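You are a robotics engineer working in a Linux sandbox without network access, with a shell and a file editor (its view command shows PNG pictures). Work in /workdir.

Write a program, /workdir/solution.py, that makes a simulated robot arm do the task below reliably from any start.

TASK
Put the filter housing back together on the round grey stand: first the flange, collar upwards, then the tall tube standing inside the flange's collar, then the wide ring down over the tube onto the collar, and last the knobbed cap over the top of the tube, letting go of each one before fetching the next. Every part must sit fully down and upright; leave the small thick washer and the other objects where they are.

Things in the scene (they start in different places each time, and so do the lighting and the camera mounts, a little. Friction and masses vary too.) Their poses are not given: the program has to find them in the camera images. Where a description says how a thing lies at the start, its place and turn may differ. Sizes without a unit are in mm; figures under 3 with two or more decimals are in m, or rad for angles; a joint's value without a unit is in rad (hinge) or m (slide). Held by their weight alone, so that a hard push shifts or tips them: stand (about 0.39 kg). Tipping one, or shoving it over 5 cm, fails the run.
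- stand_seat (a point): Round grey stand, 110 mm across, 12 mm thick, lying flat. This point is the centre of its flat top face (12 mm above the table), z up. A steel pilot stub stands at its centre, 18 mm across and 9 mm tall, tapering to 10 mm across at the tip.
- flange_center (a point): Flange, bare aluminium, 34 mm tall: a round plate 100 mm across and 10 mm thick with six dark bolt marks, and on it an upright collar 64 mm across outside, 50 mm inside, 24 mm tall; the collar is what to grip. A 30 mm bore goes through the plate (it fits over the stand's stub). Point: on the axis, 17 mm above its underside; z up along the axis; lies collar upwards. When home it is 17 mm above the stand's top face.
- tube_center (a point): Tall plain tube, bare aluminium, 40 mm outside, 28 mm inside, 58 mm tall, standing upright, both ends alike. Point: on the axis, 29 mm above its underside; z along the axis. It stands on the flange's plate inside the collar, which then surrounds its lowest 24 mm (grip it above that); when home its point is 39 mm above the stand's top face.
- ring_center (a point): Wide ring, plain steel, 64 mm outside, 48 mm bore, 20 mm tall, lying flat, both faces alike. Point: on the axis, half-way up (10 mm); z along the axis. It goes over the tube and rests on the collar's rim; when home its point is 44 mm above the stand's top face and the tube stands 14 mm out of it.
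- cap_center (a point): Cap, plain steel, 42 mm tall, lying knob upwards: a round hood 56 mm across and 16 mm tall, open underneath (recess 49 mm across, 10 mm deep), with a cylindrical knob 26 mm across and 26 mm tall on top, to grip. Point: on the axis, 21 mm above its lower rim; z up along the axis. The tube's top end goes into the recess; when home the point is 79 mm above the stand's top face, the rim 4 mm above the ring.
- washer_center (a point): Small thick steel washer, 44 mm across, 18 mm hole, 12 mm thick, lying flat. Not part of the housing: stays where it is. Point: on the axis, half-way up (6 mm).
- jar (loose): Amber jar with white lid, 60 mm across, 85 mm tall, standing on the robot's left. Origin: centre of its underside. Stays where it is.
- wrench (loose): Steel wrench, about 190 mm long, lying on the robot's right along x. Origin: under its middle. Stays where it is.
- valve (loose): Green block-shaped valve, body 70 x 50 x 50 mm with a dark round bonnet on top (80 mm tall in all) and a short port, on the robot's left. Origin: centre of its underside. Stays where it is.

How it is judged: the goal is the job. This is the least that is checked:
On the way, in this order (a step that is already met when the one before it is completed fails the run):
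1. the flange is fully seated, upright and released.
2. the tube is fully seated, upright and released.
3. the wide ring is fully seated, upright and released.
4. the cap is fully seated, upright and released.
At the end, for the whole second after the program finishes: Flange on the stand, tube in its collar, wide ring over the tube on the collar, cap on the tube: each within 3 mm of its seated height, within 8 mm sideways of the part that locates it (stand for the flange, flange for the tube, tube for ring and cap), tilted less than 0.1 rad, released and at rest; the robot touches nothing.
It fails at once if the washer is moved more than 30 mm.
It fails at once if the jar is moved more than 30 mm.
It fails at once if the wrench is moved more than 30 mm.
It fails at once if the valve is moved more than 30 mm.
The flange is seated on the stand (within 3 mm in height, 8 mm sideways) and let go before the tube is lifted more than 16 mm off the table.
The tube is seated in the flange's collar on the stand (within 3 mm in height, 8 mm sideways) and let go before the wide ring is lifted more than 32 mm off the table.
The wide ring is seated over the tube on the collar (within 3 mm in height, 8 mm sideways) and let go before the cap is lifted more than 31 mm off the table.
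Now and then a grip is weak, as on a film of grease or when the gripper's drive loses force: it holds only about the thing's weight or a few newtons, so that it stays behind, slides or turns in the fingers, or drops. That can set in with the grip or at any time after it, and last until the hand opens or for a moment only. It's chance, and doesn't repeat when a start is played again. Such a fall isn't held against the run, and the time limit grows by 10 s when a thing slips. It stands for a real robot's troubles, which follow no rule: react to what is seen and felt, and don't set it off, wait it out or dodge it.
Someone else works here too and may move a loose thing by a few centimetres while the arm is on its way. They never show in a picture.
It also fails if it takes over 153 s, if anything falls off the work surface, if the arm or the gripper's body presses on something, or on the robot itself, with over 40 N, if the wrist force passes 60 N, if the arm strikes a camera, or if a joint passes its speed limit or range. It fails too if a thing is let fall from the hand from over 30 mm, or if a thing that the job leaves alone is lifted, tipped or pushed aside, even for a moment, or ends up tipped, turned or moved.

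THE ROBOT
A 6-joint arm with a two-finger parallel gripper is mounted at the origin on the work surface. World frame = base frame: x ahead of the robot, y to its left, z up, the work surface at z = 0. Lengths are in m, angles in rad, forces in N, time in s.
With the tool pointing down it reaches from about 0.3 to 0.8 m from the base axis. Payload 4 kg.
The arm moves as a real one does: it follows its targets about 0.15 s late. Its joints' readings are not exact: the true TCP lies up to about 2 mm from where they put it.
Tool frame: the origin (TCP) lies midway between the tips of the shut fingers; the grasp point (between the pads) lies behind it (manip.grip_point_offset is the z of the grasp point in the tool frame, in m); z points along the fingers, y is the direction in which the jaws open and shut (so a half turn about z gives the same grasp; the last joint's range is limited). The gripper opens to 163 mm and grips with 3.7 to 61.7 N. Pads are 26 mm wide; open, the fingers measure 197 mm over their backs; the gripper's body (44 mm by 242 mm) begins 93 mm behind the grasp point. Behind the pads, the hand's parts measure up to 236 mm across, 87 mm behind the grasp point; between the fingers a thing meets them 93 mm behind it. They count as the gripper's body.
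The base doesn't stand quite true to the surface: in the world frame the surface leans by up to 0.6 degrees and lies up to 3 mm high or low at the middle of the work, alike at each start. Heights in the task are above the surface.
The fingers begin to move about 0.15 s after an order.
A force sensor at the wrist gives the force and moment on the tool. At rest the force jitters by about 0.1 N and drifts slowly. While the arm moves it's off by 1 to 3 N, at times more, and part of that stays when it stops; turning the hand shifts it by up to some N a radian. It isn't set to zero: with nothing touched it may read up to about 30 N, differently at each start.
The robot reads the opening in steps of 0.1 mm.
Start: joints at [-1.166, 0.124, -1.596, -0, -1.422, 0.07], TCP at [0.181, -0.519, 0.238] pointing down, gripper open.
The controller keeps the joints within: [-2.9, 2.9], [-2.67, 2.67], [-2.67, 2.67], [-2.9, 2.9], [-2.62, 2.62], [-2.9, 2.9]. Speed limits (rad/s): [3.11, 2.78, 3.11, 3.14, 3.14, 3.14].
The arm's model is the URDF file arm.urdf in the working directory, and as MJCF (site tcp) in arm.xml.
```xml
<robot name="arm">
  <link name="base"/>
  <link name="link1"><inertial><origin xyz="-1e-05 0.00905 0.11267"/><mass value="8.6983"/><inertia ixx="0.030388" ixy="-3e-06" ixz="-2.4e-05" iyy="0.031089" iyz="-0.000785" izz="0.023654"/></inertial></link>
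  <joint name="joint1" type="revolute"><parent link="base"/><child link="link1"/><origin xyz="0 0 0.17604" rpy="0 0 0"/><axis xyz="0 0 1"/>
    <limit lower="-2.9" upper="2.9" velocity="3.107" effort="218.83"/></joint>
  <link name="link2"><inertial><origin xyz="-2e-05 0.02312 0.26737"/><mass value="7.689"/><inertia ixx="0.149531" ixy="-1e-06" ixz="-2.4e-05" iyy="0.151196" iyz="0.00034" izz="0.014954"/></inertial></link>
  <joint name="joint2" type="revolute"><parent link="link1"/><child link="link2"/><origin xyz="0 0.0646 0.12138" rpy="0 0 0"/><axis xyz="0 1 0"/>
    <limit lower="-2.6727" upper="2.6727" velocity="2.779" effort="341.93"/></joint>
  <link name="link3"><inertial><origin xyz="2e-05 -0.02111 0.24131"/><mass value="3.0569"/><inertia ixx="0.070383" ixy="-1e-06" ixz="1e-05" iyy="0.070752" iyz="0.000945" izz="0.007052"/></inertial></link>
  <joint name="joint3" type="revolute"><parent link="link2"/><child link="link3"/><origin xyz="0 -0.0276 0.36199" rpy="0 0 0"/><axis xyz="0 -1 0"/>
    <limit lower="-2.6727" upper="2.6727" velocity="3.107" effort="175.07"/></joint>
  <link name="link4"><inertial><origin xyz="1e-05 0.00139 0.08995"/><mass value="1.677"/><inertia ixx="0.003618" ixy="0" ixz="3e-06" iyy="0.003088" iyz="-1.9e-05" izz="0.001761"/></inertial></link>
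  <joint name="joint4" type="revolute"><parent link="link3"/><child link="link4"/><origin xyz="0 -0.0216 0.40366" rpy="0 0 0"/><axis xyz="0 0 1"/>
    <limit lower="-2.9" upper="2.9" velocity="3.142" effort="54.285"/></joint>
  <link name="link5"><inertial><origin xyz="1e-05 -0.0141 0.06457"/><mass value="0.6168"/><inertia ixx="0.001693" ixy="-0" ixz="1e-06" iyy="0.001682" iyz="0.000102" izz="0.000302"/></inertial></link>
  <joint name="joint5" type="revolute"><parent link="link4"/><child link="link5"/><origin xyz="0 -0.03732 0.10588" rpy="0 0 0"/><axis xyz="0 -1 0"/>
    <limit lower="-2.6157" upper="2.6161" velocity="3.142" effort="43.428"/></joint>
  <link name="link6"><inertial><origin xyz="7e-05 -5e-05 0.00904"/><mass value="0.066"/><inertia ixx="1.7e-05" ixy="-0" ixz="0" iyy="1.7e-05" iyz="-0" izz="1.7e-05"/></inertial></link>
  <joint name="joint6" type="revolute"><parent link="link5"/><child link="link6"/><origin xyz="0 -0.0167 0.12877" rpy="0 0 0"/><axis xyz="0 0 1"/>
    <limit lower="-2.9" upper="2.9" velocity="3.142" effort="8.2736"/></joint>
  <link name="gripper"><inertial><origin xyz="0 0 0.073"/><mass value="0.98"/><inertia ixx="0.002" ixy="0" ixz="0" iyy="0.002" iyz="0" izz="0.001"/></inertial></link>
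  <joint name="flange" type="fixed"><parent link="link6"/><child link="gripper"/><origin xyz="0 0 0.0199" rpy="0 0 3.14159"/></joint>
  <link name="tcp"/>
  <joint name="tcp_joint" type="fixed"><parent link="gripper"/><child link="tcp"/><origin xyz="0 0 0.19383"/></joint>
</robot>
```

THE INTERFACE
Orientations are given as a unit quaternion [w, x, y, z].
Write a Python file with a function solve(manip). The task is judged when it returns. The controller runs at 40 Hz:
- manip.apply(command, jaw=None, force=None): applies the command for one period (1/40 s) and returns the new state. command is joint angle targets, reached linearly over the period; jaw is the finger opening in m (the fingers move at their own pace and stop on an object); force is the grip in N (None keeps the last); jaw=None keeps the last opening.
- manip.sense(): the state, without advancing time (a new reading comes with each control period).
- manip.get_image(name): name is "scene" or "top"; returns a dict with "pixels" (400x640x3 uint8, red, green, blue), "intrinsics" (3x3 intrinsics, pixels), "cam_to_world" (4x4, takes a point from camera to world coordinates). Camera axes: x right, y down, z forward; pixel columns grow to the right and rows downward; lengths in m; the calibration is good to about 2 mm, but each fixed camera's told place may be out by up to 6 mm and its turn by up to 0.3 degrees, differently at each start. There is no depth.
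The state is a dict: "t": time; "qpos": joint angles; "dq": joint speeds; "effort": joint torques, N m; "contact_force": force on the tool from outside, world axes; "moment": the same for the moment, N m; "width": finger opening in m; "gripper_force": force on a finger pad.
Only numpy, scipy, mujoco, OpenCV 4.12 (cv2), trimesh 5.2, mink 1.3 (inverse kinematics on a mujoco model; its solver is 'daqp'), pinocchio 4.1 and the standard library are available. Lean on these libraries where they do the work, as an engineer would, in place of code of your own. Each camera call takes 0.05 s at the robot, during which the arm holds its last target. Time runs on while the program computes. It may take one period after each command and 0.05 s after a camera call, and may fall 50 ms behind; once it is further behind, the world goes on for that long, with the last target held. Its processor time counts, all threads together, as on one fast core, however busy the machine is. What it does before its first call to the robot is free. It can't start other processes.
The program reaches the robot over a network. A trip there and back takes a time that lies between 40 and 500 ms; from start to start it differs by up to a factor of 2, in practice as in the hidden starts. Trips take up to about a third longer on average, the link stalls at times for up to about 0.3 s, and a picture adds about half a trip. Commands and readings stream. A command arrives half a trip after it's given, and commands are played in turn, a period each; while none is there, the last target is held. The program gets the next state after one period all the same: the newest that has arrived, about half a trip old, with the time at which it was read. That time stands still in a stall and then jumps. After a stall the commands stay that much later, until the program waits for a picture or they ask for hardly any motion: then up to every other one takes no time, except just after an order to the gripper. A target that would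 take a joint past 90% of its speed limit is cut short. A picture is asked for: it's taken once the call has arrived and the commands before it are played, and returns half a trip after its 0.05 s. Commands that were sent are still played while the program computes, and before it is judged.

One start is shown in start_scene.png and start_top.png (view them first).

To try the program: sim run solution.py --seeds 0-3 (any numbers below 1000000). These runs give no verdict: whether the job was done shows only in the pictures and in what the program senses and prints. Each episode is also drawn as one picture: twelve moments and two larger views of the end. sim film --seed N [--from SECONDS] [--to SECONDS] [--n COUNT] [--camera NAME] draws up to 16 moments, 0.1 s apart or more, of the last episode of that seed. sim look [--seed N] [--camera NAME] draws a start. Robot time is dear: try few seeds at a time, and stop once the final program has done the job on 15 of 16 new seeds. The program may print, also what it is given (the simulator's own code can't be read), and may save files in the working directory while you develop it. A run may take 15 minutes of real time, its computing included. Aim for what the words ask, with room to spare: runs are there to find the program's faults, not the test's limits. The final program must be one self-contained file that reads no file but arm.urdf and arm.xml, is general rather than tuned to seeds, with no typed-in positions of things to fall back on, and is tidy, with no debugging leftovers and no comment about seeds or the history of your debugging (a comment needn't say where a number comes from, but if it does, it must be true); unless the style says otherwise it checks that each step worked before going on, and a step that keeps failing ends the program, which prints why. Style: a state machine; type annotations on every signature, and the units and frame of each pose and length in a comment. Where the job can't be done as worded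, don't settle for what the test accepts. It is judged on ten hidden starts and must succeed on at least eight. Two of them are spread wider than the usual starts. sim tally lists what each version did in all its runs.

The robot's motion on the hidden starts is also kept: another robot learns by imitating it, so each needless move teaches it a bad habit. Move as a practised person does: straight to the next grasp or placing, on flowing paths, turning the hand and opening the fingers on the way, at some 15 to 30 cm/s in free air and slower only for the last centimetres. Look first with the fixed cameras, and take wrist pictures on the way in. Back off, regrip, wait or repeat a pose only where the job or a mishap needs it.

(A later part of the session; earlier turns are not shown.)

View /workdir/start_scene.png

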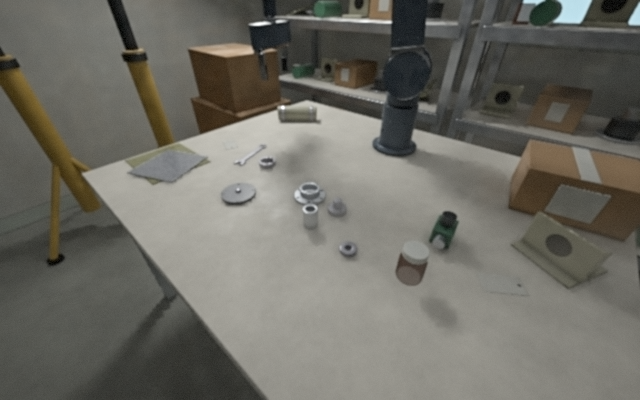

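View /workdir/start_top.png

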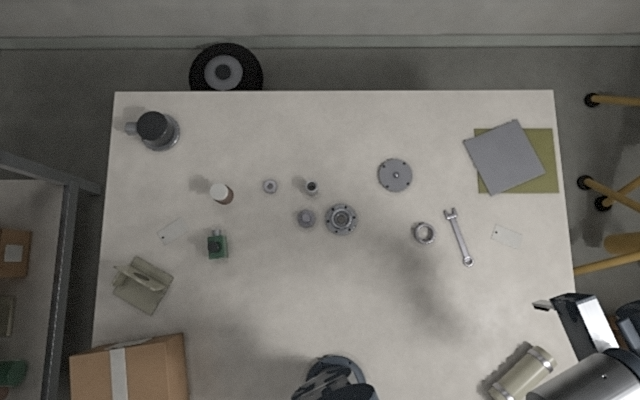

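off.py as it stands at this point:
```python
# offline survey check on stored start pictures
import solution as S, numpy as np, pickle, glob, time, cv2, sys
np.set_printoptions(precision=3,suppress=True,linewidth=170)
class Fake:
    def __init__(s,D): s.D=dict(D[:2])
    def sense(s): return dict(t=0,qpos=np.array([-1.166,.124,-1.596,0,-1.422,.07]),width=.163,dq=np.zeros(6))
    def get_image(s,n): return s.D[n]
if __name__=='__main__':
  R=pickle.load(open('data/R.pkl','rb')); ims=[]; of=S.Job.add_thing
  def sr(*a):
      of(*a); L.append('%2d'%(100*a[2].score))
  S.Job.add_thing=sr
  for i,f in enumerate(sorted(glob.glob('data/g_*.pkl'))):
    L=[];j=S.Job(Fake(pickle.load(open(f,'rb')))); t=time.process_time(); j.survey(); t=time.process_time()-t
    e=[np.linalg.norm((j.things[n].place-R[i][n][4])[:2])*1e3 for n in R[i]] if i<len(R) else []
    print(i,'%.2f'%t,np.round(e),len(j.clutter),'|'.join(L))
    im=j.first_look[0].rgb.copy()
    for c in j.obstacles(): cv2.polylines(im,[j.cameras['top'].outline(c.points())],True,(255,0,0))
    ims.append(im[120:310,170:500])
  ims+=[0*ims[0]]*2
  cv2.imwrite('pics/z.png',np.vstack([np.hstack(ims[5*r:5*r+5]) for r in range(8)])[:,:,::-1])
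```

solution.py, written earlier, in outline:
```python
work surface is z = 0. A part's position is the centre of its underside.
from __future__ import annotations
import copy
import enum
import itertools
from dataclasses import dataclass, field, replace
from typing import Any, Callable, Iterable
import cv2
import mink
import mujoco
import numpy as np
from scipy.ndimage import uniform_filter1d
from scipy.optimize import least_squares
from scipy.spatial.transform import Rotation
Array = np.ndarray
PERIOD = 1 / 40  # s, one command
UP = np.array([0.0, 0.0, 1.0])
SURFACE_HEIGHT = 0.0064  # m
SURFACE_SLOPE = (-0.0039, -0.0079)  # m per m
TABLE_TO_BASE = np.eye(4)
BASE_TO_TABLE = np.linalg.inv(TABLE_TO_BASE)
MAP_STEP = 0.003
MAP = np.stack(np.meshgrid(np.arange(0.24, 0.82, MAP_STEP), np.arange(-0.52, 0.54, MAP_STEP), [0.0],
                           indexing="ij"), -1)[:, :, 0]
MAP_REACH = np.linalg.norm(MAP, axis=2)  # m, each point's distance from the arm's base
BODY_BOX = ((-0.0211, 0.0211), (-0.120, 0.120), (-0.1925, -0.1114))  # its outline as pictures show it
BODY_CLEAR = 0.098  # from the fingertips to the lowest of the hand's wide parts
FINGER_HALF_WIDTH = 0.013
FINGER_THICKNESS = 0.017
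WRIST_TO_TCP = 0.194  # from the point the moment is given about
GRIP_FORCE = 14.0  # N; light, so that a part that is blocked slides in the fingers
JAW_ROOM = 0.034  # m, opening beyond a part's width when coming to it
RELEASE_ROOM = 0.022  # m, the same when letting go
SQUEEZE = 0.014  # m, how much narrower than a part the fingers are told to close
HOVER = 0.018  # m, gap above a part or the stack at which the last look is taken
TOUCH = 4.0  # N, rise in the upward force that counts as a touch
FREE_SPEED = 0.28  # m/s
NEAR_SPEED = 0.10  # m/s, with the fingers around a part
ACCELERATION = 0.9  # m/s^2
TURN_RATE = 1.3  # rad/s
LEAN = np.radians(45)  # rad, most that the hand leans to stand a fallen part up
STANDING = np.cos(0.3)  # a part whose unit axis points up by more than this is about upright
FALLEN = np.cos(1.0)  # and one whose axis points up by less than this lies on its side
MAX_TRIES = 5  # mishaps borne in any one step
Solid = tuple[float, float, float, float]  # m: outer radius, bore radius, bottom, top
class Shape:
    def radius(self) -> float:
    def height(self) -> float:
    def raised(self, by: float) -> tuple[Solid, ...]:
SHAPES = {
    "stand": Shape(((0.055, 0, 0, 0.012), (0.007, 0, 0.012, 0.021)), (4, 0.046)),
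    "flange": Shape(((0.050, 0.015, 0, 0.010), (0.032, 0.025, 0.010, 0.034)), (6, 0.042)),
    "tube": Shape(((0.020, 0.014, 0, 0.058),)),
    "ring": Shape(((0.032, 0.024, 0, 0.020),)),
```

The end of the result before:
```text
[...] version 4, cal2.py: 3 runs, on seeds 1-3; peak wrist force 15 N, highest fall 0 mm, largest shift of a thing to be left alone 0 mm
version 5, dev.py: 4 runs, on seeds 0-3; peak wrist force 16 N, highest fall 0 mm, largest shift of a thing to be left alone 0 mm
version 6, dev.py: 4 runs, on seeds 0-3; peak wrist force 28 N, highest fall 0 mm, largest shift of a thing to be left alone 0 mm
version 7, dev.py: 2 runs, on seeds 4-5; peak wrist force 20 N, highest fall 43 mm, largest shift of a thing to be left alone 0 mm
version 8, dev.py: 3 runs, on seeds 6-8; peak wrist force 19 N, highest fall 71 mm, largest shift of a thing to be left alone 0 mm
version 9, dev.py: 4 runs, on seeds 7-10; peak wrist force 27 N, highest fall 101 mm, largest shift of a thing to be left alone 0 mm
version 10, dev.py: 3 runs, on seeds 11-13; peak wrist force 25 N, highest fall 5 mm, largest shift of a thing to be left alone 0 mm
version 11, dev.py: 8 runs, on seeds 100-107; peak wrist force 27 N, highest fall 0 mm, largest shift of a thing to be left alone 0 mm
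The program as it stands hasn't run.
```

```bash
cd /workdir && sed -n 885,1205p solution.py; sed -n 332,342p solution.py; wc -l solution.py
```

```bash
cd /workdir && export OPENBLAS_NUM_THREADS=1; cat > d103.py <<'E'
import solution as S, numpy as np, pickle, cv2,sys
from off import Fake
L=pickle.load(open('data/r_38107076.pkl','rb'))
j=S.Job(Fake([p[:2] for p in L['pics'][:2]]))
of=S.find_together
def ft(top,scene,shapes,others):
    for sh,n in zip(shapes,["tube","ring","cap","washer"]):
        print(n)
        for g in S.likely_places(top,sh,others,10):
            m=S.fit([top,scene],sh,g,S.square_grid(.008,.002),others)
            print('  ',g[:2],m.place[:2],'%.2f'%m.score,m.views,['%.2f'%S.fit([p],sh,g,S.square_grid(.008,.002),others).score for p in (top,scene)])
    return of(top,scene,shapes,others)
S.find_together=ft
try: j.survey()
except S.Failure as e: print(e)
ims=[]
for p in j.first_look:
    im=p.rgb.copy()
    im=cv2.resize(im,None,fx=2.5,fy=2.5,interpolation=cv2.INTER_CUBIC)
    for c in j.obstacles(): cv2.polylines(im,[(p.camera.outline(c.points())*2.5).astype(np.int32)],True,(255,0,0))
    ims.append(im[200:900])
cv2.imwrite('pics/z.png',np.vstack(ims)[:,:,::-1])
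E
python d103.py
```

View /workdir/pics/z.png

```text
def plan_arc(start: Pose, rise: float, goal: Pose, hull: Array, obstacles: list[Column]) -> tuple[Array, Array]:
    """The lowest arc to `goal` that keeps a hull (m, tool frame) clear of the obstacles.

    It first goes straight up by `rise` (m), and arrives from above. Returns a path and speeds (m/s).
    """
    first, last = start.at_height(start.position[2] + rise).row(), goal.row()
    t = np.linspace(0, 1, 80)
    span = float(flat_distance(first, last))
    bow = min(0.025 + 0.12 * span, 0.5 * span + 0.002)
    arc = first + np.outer(ease(t), last - first)
    level = arc[:, 2].copy()
    sinking = not rise and first[2] > last[2] + bow  # no need to go up first
    for extra in np.arange(0, 0.2, 0.012):
        leave = extra + (0 if sinking else bow + 0.3 * max(last[2] - first[2], 0))
        arc[:, 2] = level + 3 * (1 - t) ** 2 * t * leave + 3 * (1 - t) * t ** 2 * (extra + bow)
        gap = clearance(arc, hull, obstacles, 0.012)
        wanted = np.minimum(gap[0] + 0.2 * flat_distance(arc, first), gap[-1] + 0.2 * flat_distance(arc, last))
        if (gap >= np.minimum(wanted - 0.003, 0.015)).all():
            break
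    lift = np.linspace(start.row(), first, int(rise / 0.002), endpoint=False)
    speeds = np.concatenate([np.linspace(NEAR_SPEED, 2 * NEAR_SPEED, len(lift)), np.full(len(arc), FREE_SPEED)])
    return np.vstack([lift, arc]), speeds


def free_spot(near: Array, radius: float, obstacles: list[Column]) -> Array:
    """The place (m) on the table nearest to `near` that has room for a part of that radius (m)."""
    handy = (MAP_REACH > 0.40) & (MAP_REACH < 0.68) & (np.abs(MAP[..., 1]) < 0.3)
    spots = MAP[handy & (free_map(obstacles, radius + 0.045) > 0)]
    return spots[np.argmin(flat_distance(spots, near))]


# ---------------------------------------------------------------------------- the job


class State(enum.Enum):
    """What the robot does next."""

    SURVEY = enum.auto()  # find everything on the table
    APPROACH = enum.auto()  # go above the part and see that it is still there
    REACH = enum.auto()  # go down around it
    GRIP = enum.auto()  # close the fingers; check the grip, and that the last part is home
    CARRY = enum.auto()  # bring the part above the stack and see that the stack is still there
    INSERT = enum.auto()  # lower it until it touches
    RELEASE = enum.auto()  # let go
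    FINISH = enum.auto()  # lift off and see that the last part is home
    GLANCE = enum.auto()  # after a slip, look whether the part just stayed behind
    SEARCH = enum.auto()  # draw the arm out of the view and find the part anew
    STAND_UP = enum.auto()  # pick up a fallen or leaning part and turn it upright
    PUT_DOWN = enum.auto()  # set the held part on the table, to grip it afresh
    DONE = enum.auto()


@dataclass
class Thing:
    """What is known of one of the SHAPES."""

    place: Array  # m
    pictures: list[Picture] = field(default_factory=list)  # pictures that show it at that place
    axis: Array = field(default_factory=UP.copy)  # unit vector from its underside to its top

    def columns(self, shape: Shape) -> list[Column]:
        """The room it takes."""
        if self.axis[2] > STANDING:
            return columns_of(shape, self.place)
        middle = self.place + shape.height / 2 * self.axis
        return [Column(middle * [1, 1, 0], np.hypot(shape.radius, shape.height / 2), middle[2] + shape.radius)]


class Job:
    """The state machine. Each state is a method that acts, checks, and returns the next state."""

    SEEN = 0.32  # score from which a match is believed
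    ADDED = 0.27  # score from which a part is believed to be there, in a picture less the stack
    SURE = 0.48  # score from which a match is believed against what was expected

    def __init__(self, manip: Any) -> None:
        self.manip = manip
        self.arm = Arm(manip)
        shots = [manip.get_image(name) for name in ("top", "scene")]
        self.cameras = {"top": Camera(shots[0], 0.3, 0.0), "scene": Camera(shots[1], 0.5, 13.0)}
        self.calibration = Calibration(list(self.cameras.values()))
        self.first_look = [Picture(camera, shot["pixels"], self.arm.posture())
                           for camera, shot in zip(self.cameras.values(), shots)]
        self.things: dict[str, Thing] = {}
        self.clutter: list[Column] = []  # the jar, the valve and the wrench
        self.index = 0  # of the step in hand
        self.checked = 0  # number of parts that have been seen to be home
        self.mishaps = [0] * len(STEPS)
        self.in_sight = False  # whether the last look from above the part showed it
        self.felt_home = False  # whether the last part touched down just where its seat should be
        self.jams = 0  # with the present grip
        self.held = np.zeros(3)  # m, tool frame: the centre of the held part's underside
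        self.held_width = 0.0  # m, its width between the fingers
        self.nudge = np.zeros(3)  # m, correction to the aim that the jams with this grip have taught

    @property
    def step(self) -> Step:
        """The step in hand."""
        return STEPS[self.index]

    def run(self) -> None:
        """Runs the states until the job is done."""
        actions = {State.SURVEY: self.survey, State.APPROACH: self.approach, State.REACH: self.reach,
                   State.GRIP: self.grip, State.CARRY: self.carry, State.INSERT: self.insert,
                   State.RELEASE: self.release, State.FINISH: self.finish, State.GLANCE: self.glance,
                   State.SEARCH: self.search, State.STAND_UP: self.stand_up, State.PUT_DOWN: self.put_down}
        state = State.SURVEY
        while state is not State.DONE:
            state = actions[state]()

    def report(self, what: str) -> None:
        """Prints something that happened to the part in hand."""
        print(f"{self.arm.state['t']:.1f} s, {self.step.part}: {what}")

    def mishap(self, what: str, then: State) -> State:
        """Notes what went wrong and gives the state to go on with, unless the step keeps going wrong."""
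        self.report(what)
        self.mishaps[self.index] += 1
        if self.mishaps[self.index] > MAX_TRIES:
            raise Failure(f"the {self.step.part} keeps going wrong; last, {what}")
        return then

    # ---- looking

    def look(self, name: str) -> Picture:
        """Takes a picture."""
        rgb = self.manip.get_image(name)["pixels"]
        self.arm.state = self.manip.sense()
        return Picture(self.cameras[name], rgb, self.arm.posture(PICTURE_AGE))

    def obstacles(self, *but: str) -> list[Column]:
        """The room taken by everything but the named things."""
        return self.clutter + [column for name, thing in self.things.items() if name not in but
                               for column in thing.columns(SHAPES[name])]

    @staticmethod
    def below(step: Step) -> dict[str, float]:
        """The things on the stack before a step, with the heights (m) of their undersides."""
        return {"stand": 0.0} | {done.part: done.seat for done in STEPS[:STEPS.index(step)]}

    def stack_solids(self, step: Step, zero: float) -> tuple[Solid, ...]:
        """The solids of the stack before a step, their heights counted from `zero` (m)."""
        return sum((SHAPES[name].raised(seat - zero) for name, seat in self.below(step).items()), ())

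    def add_thing(self, name: str, match: Match, slack: float, error: float) -> None:
        """Takes in a thing from the first look, and uses it to bring the cameras into agreement.

        They may disagree by `slack` (m) so far, and each places it to within `error` (pixels).
        """
        if match.score < self.SEEN:
            raise Failure(f"the {name} is not to be seen")
        above, aside = (fit([picture], SHAPES[name], match.place, square_grid(reach, 0.002), self.obstacles())
                        for picture, reach in zip(self.first_look, (0.0, slack)))
        self.things[name] = Thing(match.place, list(self.first_look))
        if min(above.score, aside.score) > self.SEEN:
            self.calibration.add_part([above.place, aside.place], error)
            self.recalibrate()

    def recalibrate(self) -> None:
        """Corrects the cameras, and with them the places of the things that were only seen."""
        top = self.cameras["top"]
        seen = [thing for thing in self.things.values() if thing.pictures]
        pixels = [top.project(thing.place) for thing in seen]
        self.calibration.update()
        for thing, pixel in zip(seen, pixels):
            slide = np.linalg.solve(top.slope(thing.place)[:, :2], pixel - top.project(thing.place))
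            thing.place = thing.place + [*slide, 0]

    def refit(self, name: str) -> None:
        """Measures a thing again in its pictures, with the cameras as they are now known."""
        thing = self.things[name]
        if thing.pictures:
            match = fit(thing.pictures, SHAPES[name], thing.place, square_grid(0.004, 0.002), self.obstacles(name))
            if match.score > self.SEEN:
                thing.place = match.place

    def track(self, picture: Picture, shape: Shape, place: Array, others: list[Column]) -> Match:
        """Looks for a shape at its place (m) or, if someone has moved it, a few centimetres away."""
        here = fit([picture], shape, place, square_grid(0.002, 0.002), others)
        offsets = square_grid(0.060, 0.004)
        for column in others:
            if column.base[2] < place[2] + 0.005:
                offsets = offsets[flat_distance(place + offsets, column.base) > 0.7 * (column.radius + shape.radius)]
        near = fit([picture], shape, place, np.vstack([np.zeros(3), offsets]), others)
        return near if near.score > max(self.SURE, here.score + 0.1) else here

    def stack_shape(self, step: Step) -> Shape:
        """The whole stack before a step, as one shape standing on the table."""
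        if step is STEPS[0]:
            return SHAPES["stand"]
        solids = self.stack_solids(step, 0.0)
        on_stand = len(SHAPES["stand"].solids)  # the flange goes first, for its marks
        return Shape(solids[on_stand:] + solids[:on_stand], SHAPES["flange"].marks)

    def without_stack(self, step: Step, pictures: list[Picture]) -> list[Picture]:
        """The pictures less what the stack before a step explains."""
        shape, others = self.stack_shape(step), self.obstacles(step.part, *self.below(step))
        return [leftover(picture, shape, fit([picture], shape, self.things["stand"].place, np.zeros((1, 3)), others).place)
                for picture in pictures]

    def follow_stack(self, shift: Array) -> None:
        """Takes note that the stack has been moved by `shift` (m)."""
        self.report("the stand has been moved")
        for name in self.below(self.step):
            self.things[name] = Thing(self.things[name].place + shift)

    def check_stack(self, pictures: list[Picture], least: float) -> None:
        """Follows the stack if both cameras' pictures show that it has shifted by more than `least` (m)."""
        step, base = self.step, self.things["stand"].place
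        others = self.obstacles(*self.below(step))
        match = fit(pictures, self.stack_shape(step), base, square_grid(0.014, 0.002), others)
        if match.views == 2 and match.score > self.SURE and flat_distance(match.place, base) > least:
            self.follow_stack(match.place - base)

    def fit_on_stack(self, step: Step, pictures: list[Picture], guess: Array) -> Match:
        """Fits a step's part on the stack, near a guess (m)."""
        shape = replace(SHAPES[step.part], backdrop=self.stack_solids(step, guess[2]))
        return fit(pictures, shape, guess, np.zeros((1, 3)), self.obstacles(step.part, *self.below(step)))

    def seen_home(self, step: Step, pictures: list[Picture]) -> bool:
        """Checks that a part that was seated by touch is still there, and sharpens its place.

        The last picture is the scene camera's, which shows the stack from the side.
        """
        thing = self.things[step.part]
        match = self.fit_on_stack(step, self.without_stack(step, pictures[-1:]), thing.place)
        if match.views and match.score < (self.ADDED / 2 if self.felt_home else self.ADDED):
            return False
        match = self.fit_on_stack(step, pictures, thing.place)
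        trust = match.views * (0.5 if self.mishaps[STEPS.index(step)] else 0.25)
        thing.place = thing.place + trust * (match.place - thing.place)
        self.checked = STEPS.index(step) + 1
        return True

    def find_again(self, pictures: list[Picture]) -> Match:
        """Looks everywhere for the part in hand: home, on the table, on its side, or resting on something."""
        step, shape = self.step, SHAPES[self.step.part]
        others, aside = self.obstacles(step.part), self.obstacles(step.part, *self.below(step))
        centre = self.things[step.onto].place * [1, 1, 0]
        rest = self.without_stack(step, pictures)

        def room(match: Match) -> float:
            """How far (m) the middle of a match is from the nearest thing that reaches up to it."""
            middle = match.place + shape.height / 2 * match.axis
            return min((flat_distance(middle, column.base) - column.radius for column in others
                        if column.top > middle[2] - max(shape.radius, shape.height / 2)), default=1.0)

        sites = changed_places(self.first_look[0], rest[0], aside, 3)
        matches = [fit(rest, shape, site, square_grid(0.024, 0.002), others)
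                   for site in (*sites, self.things[step.part].place * [1, 1, 0])]
        if step.part != "flange":
            fallen = [find_fallen(rest, shape, site, others) for site in sites[:2]]
            matches += [match for match in fallen if room(match) > 0.005 and match.views == 2]
        matches += [fit(rest, shape, centre + height * UP, square_grid(0.080, 0.003), aside)
                    for height in np.arange(0.006, step.entry + 0.004, 0.012)]
        matches += [fit_tilted(rest, shape, centre + height * UP, tilt, aside)  # cocked on the rim
                    for height, tilt in ((step.entry - 0.002, 0.35), ((step.seat + 2 * step.entry) / 3, 0.7))]
        loose = best_of(matches)
        if room(loose) < shape.radius or (loose.place[2] > 0 and loose.axis[2] > FALLEN):
            if loose.axis[2] == 1:
                loose = best_of([loose, fit_tilted(rest, shape, loose.place + 0.004 * UP, 0.18, aside)])
            loose = refine_tilt(rest, shape, loose, aside)
        home = self.fit_on_stack(step, rest, centre + step.seat * UP)
        same = np.linalg.norm(loose.place - home.place) < 0.005 and loose.axis[2] > np.cos(0.1)
        side = self.fit_on_stack(step, rest[1:], home.place)
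        if same or (max(home.score, side.score) > loose.score and (side.score > self.ADDED or not side.views)):
            return replace(home, score=max(home.score, side.score))
        return loose

    # ---- moving

    def travel(self, goal: Pose, jaw: float, clear: float = 0.0) -> None:
        """Takes the empty hand to a pose, opening to `jaw` (m) on the way.

        It first goes straight up out of where it is, at least to the height `clear` (m).
        """
        rise = max(self.way_out(), clear - self.arm.target.position[2])
        path, speeds = plan_arc(self.arm.target, rise, goal, hand_hull(max(jaw, self.arm.state["width"])),
                                self.obstacles())
        self.arm.follow(path, speeds, jaw, jaw_from=self.arm.target.position[2] + rise)

    def haul(self, goal: Pose) -> bool:
        """Takes the held part up and over to a pose; False if it slips out."""
        shape = SHAPES[self.step.part]
        rim = self.held + shape.radius * heading(np.linspace(0, 2 * np.pi, 12, endpoint=False))
        hull = np.vstack([hand_hull(self.held_width), rim, self.held])
        rise = max(self.way_out(self.step.part, hang=self.held[2]), 0.010)
        return self.arm.follow(*plan_arc(self.arm.target, rise, goal, hull, self.obstacles(self.step.part)),
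                               trouble=self.lost)

    def way_out(self, *but: str, hang: float = 0.0) -> float:
        """How far (m) the hand, with what hangs `hang` (m) below it, must rise to be over what is under it."""
        tcp = self.arm.target.position
        tops = [column.top for column in self.obstacles(*but) if flat_distance(column.base, tcp) < 0.04]
        return max(max(tops, default=0.0) + 0.006 + hang - tcp[2], 0.0)

    def close_on(self, width: float) -> None:
        """Tells the fingers to close on something `width` (m) wide."""
        self.held_width, self.jams, self.nudge = width, 0, np.zeros(3)
        self.arm.send(self.arm.target, jaw=width - SQUEEZE)

    def firm(self) -> bool:
        """Whether the fingers press on something of the expected width."""
        state = self.arm.state
        return state["gripper_force"] > 0.7 * GRIP_FORCE and abs(state["width"] - self.held_width) < 0.004

    def lost(self) -> bool:
        """Whether the fingers have closed further than the part would let them."""
        return self.arm.state["width"] < self.held_width - 0.006

    def let_go(self) -> None:
        """Opens the fingers a little and waits until they are off the part."""
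        self.arm.send(self.arm.target, jaw=max(self.held_width + RELEASE_ROOM, self.arm.state["width"] + 0.004))
        if not self.arm.wait(lambda: self.arm.state["width"] > self.held_width + 0.003, 3.0):
            raise Failure("the fingers do not open")

    def holding_at(self, place: Array, yaw: float, lean: float = 0.0) -> Pose:
        """The pose of that yaw and lean (rad) in which the held part is at a place (m)."""
        return Pose(place - tool_rotations(np.array([yaw, lean])) @ self.held, yaw, lean)

    def over_stack(self, yaw: float, height: float) -> Pose:
                return True
            if trouble() or real[2] < floor - 0.004:
                break
            wanted = min(np.interp(abs(z - gate), [0.0015, 0.007], [0.016, 0.06]),
                         np.interp(z - floor, [0.0, 0.001, 0.008], [0.005, 0.008, 0.06]))
            speed = min(wanted, speed + 0.5 * ACCELERATION * PERIOD)
            # The readings come late and the arm is stiff, so the target may not run far ahead of them.
            lowest = max(real[2] - 0.012, min(real[2], floor) - 0.0015)
            if real[2] > gate - 0.001:
                on_line = flat_distance(real, start.position) < 0.0012 or real[2] < gate + 0.001
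                lowest = max(lowest, gate - 0.004 if on_line else gate + 0.002)
1475 solution.py
```

```text
tube
   [0.651 0.17 ] [0.653 0.171] 0.47 2 ['0.78', '0.53']
   [ 0.48  -0.454] [ 0.482 -0.452] 0.16 2 ['0.31', '0.08']
   [ 0.597 -0.013] [ 0.608 -0.015] 0.34 2 ['0.63', '0.10']
   [0.573 0.095] [0.566 0.097] 0.22 2 ['0.33', '0.19']
   [0.441 0.116] [0.445 0.109] 0.26 2 ['0.41', '0.17']
   [0.468 0.098] [0.47  0.097] 0.18 2 ['0.27', '0.12']
   [0.687 0.152] [0.689 0.156] 0.14 2 ['0.19', '0.11']
   [0.639 0.323] [0.641 0.325] 0.17 2 ['0.26', '0.17']
   [0.621 0.32 ] [0.622 0.315] 0.19 2 ['0.36', '0.08']
   [0.792 0.536] [0.784 0.543] 0.18 1 ['0.18', '0.00']
ring
   [0.57  0.101] [0.578 0.099] 0.29 2 ['0.41', '0.43']
   [0.453 0.107] [0.449 0.105] 0.29 2 ['0.30', '0.32']
   [0.639 0.329] [0.634 0.33 ] 0.19 2 ['0.31', '0.11']
   [ 0.609 -0.022] [ 0.611 -0.017] 0.30 2 ['0.35', '0.41']
   [0.651 0.176] [0.658 0.175] 0.14 2 ['0.20', '0.18']
   [0.699 0.155] [0.707 0.157] 0.19 2 ['0.26', '0.14']
   [ 0.75  -0.436] [ 0.755 -0.431] 0.17 2 ['0.14', '0.29']
   [ 0.573 -0.382] [ 0.571 -0.387] 0.16 2 ['0.16', '0.22']
   [ 0.624 -0.403] [ 0.622 -0.411] 0.19 2 ['0.17', '0.29']
   [ 0.615 -0.478] [ 0.623 -0.49 ] 0.20 2 ['0.13', '0.32']
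cap
   [ 0.609 -0.016] [ 0.607 -0.015] 0.35 2 ['0.44', '0.28']
   [0.654 0.173] [0.656 0.174] 0.36 2 ['0.64', '0.21']
   [0.447 0.11 ] [0.448 0.108] 0.39 2 ['0.49', '0.64']
   [0.57  0.092] [0.568 0.088] 0.26 2 ['0.28', '0.34']
   [0.642 0.329] [0.644 0.334] 0.17 2 ['0.28', '0.14']
   [ 0.627 -0.403] [ 0.631 -0.402] 0.15 2 ['0.19', '0.18']
   [0.702 0.152] [0.71  0.156] 0.21 2 ['0.26', '0.22']
   [ 0.606 -0.454] [ 0.607 -0.462] 0.26 2 ['0.23', '0.33']
   [ 0.48  -0.463] [ 0.488 -0.462] 0.16 2 ['0.19', '0.20']
   [ 0.753 -0.439] [ 0.748 -0.447] 0.22 2 ['0.20', '0.33']
washer
   [ 0.609 -0.013] [ 0.611 -0.016] 0.53 2 ['0.66', '0.55']
   [0.57  0.101] [0.574 0.1  ] 0.29 2 ['0.35', '0.30']
   [0.663 0.176] [0.661 0.177] 0.36 2 ['0.54', '0.28']
   [0.447 0.116] [0.448 0.111] 0.30 2 ['0.42', '0.30']
   [0.699 0.158] [0.708 0.159] 0.22 2 ['0.29', '0.25']
   [ 0.48  -0.475] [ 0.482 -0.464] 0.30 2 ['0.29', '0.38']
   [0.633 0.329] [0.635 0.333] 0.20 2 ['0.31', '0.14']
   [ 0.573 -0.469] [ 0.572 -0.467] 0.27 2 ['0.30', '0.31']
   [ 0.756 -0.436] [ 0.754 -0.438] 0.34 2 ['0.28', '0.47']
   [ 0.804 -0.466] [ 0.805 -0.461] 0.23 2 ['0.17', '0.40']
the ring is not to be seen
```

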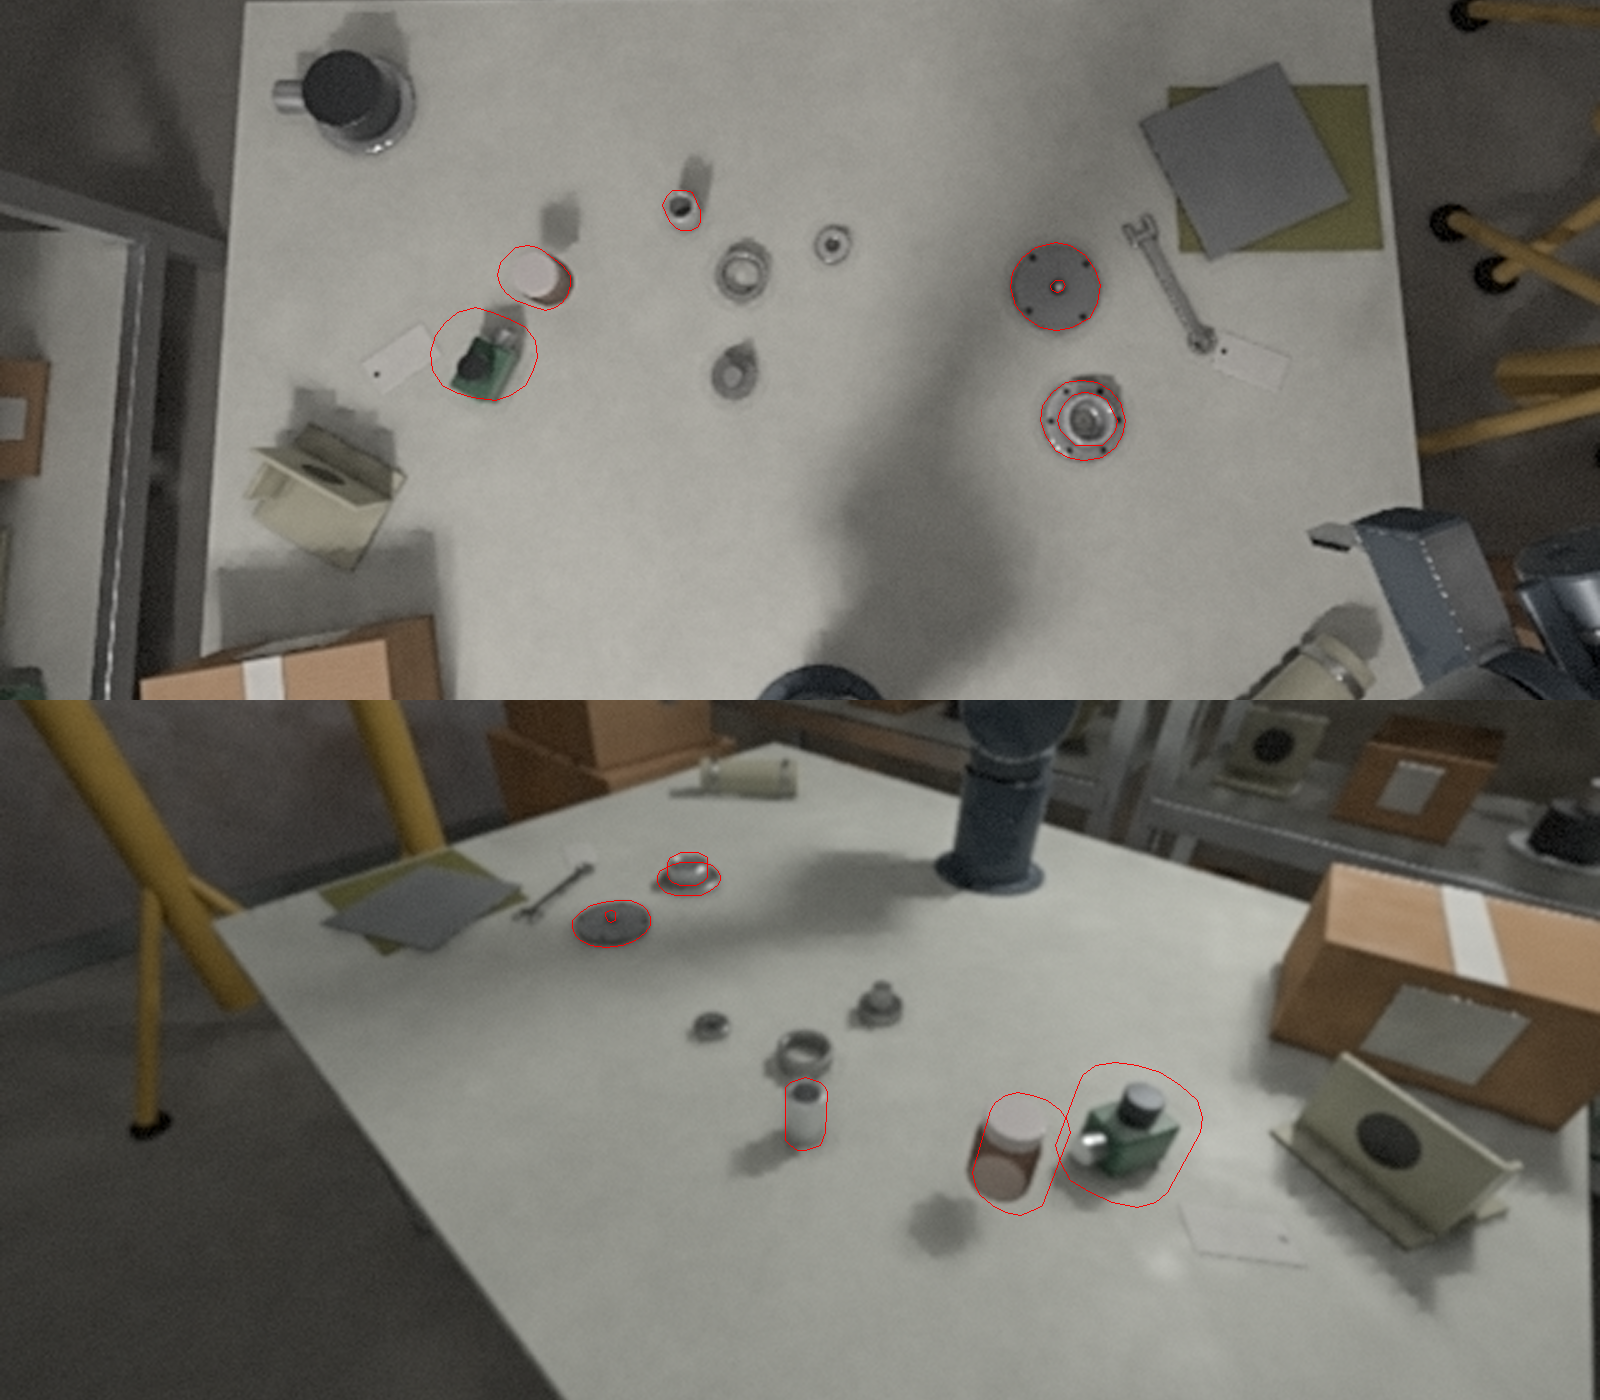

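```bash
cd /workdir && export OPENBLAS_NUM_THREADS=1; cat > d103.py <<'E'
import solution as S, numpy as np, pickle, cv2,sys
from off import Fake
L=pickle.load(open('data/r_38107076.pkl','rb'))
j=S.Job(Fake([p[:2] for p in L['pics'][:2]]))
of=S.find_together
oa=S.Calibration.add_part
def ap(s,pl,e): print('add',pl,(pl[1]-pl[0])*1e3,e); oa(s,pl,e)
S.Calibration.add_part=ap
def ft(top,scene,shapes,others):
    tiles=[]
    for sh,n,g in zip(shapes,["tube","ring","cap","washer"],[(.653,.171,0),(.574,.1,0),(.448,.108,0),(.611,-.016,0)]):
        ms=[S.fit([p],sh,np.array(g),S.square_grid(.014,.002),others) for p in (top,scene)]
        print(n,[(m.place[:2],round(m.score,2)) for m in ms],(ms[1].place-ms[0].place)*1e3)
        r=[]
        for p,m in zip((top,scene),ms):
            c=np.round(p.camera.project(m.place+.01*S.UP)); z=cv2.resize(cv2.getRectSubPix(p.rgb,(41,41),tuple(c)),None,fx=9,fy=9,interpolation=cv2.INTER_CUBIC)
            for o,b,lo,hi in sh.solids:
              for rr in (o,b):
                pts=(p.camera.project(m.place+hi*S.UP+rr*S.heading(np.linspace(0,6.28,40)))-c+20.5)*9
                cv2.polylines(z,[pts.astype(np.int32)],True,(255,0,0))
            r.append(z)
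        tiles.append(np.vstack(r))
    cv2.imwrite('pics/z.png',np.hstack(tiles)[:,:,::-1])
    return of(top,scene,shapes,others)
S.find_together=ft
try: j.survey()
except S.Failure as e: print(e)
E
python d103.py; python off.py >off.txt; cat off.txt; python d103.py >/dev/null
```

View /workdir/pics/z.png

```text
add [array([ 0.546, -0.296,  0.   ]), array([ 0.55 , -0.306,  0.   ])] [ 4.2 -9.6  0. ] 0.15
add [array([ 0.384, -0.326,  0.   ]), array([ 0.38 , -0.327,  0.   ])] [-4.4 -1.6  0. ] 0.15
tube [(array([0.654, 0.172]), 0.77), (array([0.65 , 0.164]), 0.53)] [-4. -8.  0.]
ring [(array([0.578, 0.099]), 0.4), (array([0.57 , 0.091]), 0.43)] [-7.8 -7.8  0. ]
cap [(array([0.447, 0.109]), 0.48), (array([0.447, 0.103]), 0.64)] [ 0. -6.  0.]
washer [(array([ 0.612, -0.017]), 0.69), (array([ 0.607, -0.022]), 0.57)] [-5.  -5.6  0. ]
add [array([0.653, 0.172, 0.   ]), array([0.65 , 0.165, 0.   ])] [-3.2 -6.8  0. ] 0.4
the ring is not to be seen
0 0.70 [6. 7. 6. 6. 7. 8.] 11 49|75|62|56|60|66
1 0.78 [6. 7. 7. 6. 7. 7.] 11 54|71|68|57|61|63
2 0.74 [5. 7. 8. 6. 6. 8.] 11 47|73|65|54|72|65
3 0.74 [5. 1. 4. 5. 5. 5.] 11 61|68|68|58|74|72
4 0.77 [2. 1. 4. 8. 4. 4.] 11 64|73|61|40|52|54
5 0.71 [2. 3. 2. 3. 6. 4.] 11 43|78|71|70|62|68
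6 0.71 [2. 2. 3. 4. 1. 1.] 11 67|72|75|69|75|83
7 0.76 [2. 2. 2. 6. 3. 5.] 11 59|72|69|64|70|73
8 0.74 [4. 4. 4. 5. 6. 4.] 11 57|71|74|57|64|72
9 0.76 [7. 6. 7. 9. 6. 6.] 11 56|74|59|55|63|67
10 0.82 [ 4.  4.  3. 10.  5.  4.] 11 49|78|60|44|64|62
11 0.77 [4. 3. 4. 3. 6. 4.] 11 61|69|72|62|61|78
12 0.78 [3. 2. 2. 8. 4. 3.] 11 62|82|72|56|64|85
13 0.74 [5. 6. 6. 9. 6. 6.] 11 50|81|66|58|60|71
14 0.76 [2. 2. 1. 1. 3. 3.] 11 48|70|67|79|55|72
15 0.72 [4. 4. 3. 5. 5. 3.] 11 62|71|65|60|69|66
16 0.76 [5. 5. 6. 4. 4. 7.] 11 60|72|70|66|56|79
17 0.75 [ 9.  9.  9. 12. 10. 13.] 11 58|72|64|63|67|60
18 0.75 [1. 1. 1. 3. 1. 3.] 11 68|73|72|51|69|55
19 0.77 [1. 1. 1. 1. 1. 4.] 11 56|76|65|63|57|77
20 0.73 [4. 4. 3. 5. 5. 5.] 11 60|78|70|61|76|62
21 0.76 [5. 7. 7. 2. 8. 7.] 11 50|75|65|57|76|70
22 0.74 [6. 6. 7. 9. 5. 8.] 11 62|74|71|64|62|83
23 0.79 [5. 4. 5. 5. 6. 6.] 11 60|72|58|56|60|64
24 0.76 [2. 4. 4. 2. 1. 1.] 11 56|78|68|70|57|71
25 0.74 [4. 4. 7. 4. 4. 9.] 11 49|72|65|62|62|72
26 0.79 [11.  8.  9. 11.  9. 10.] 11 62|68|72|54|71|74
27 0.75 [3. 1. 2. 1. 3. 1.] 11 52|78|71|53|61|68
28 0.77 [ 8.  8.  9. 10. 12.  8.] 11 64|77|65|53|50|67
29 0.74 [4. 4. 5. 5. 3. 4.] 11 60|73|76|69|61|78
30 0.75 [7. 6. 6. 6. 5. 5.] 11 60|79|72|63|65|63
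31 0.76 [4. 5. 5. 1. 5. 7.] 11 57|72|61|60|68|79
32 0.74 [3. 3. 3. 3. 3. 4.] 11 47|73|66|64|69|74
33 0.72 [1. 0. 0. 4. 1. 0.] 11 49|77|70|65|69|65
34 0.70 [5. 4. 4. 5. 5. 5.] 11 62|70|61|69|61|66
35 0.72 [4. 3. 2. 6. 6. 3.] 11 51|72|62|44|50|55
36 0.70 [4. 5. 5. 8. 2. 2.] 11 61|72|71|59|61|59
37 0.68 [3. 3. 4. 7. 5. 5.] 11 66|77|68|51|78|66
```

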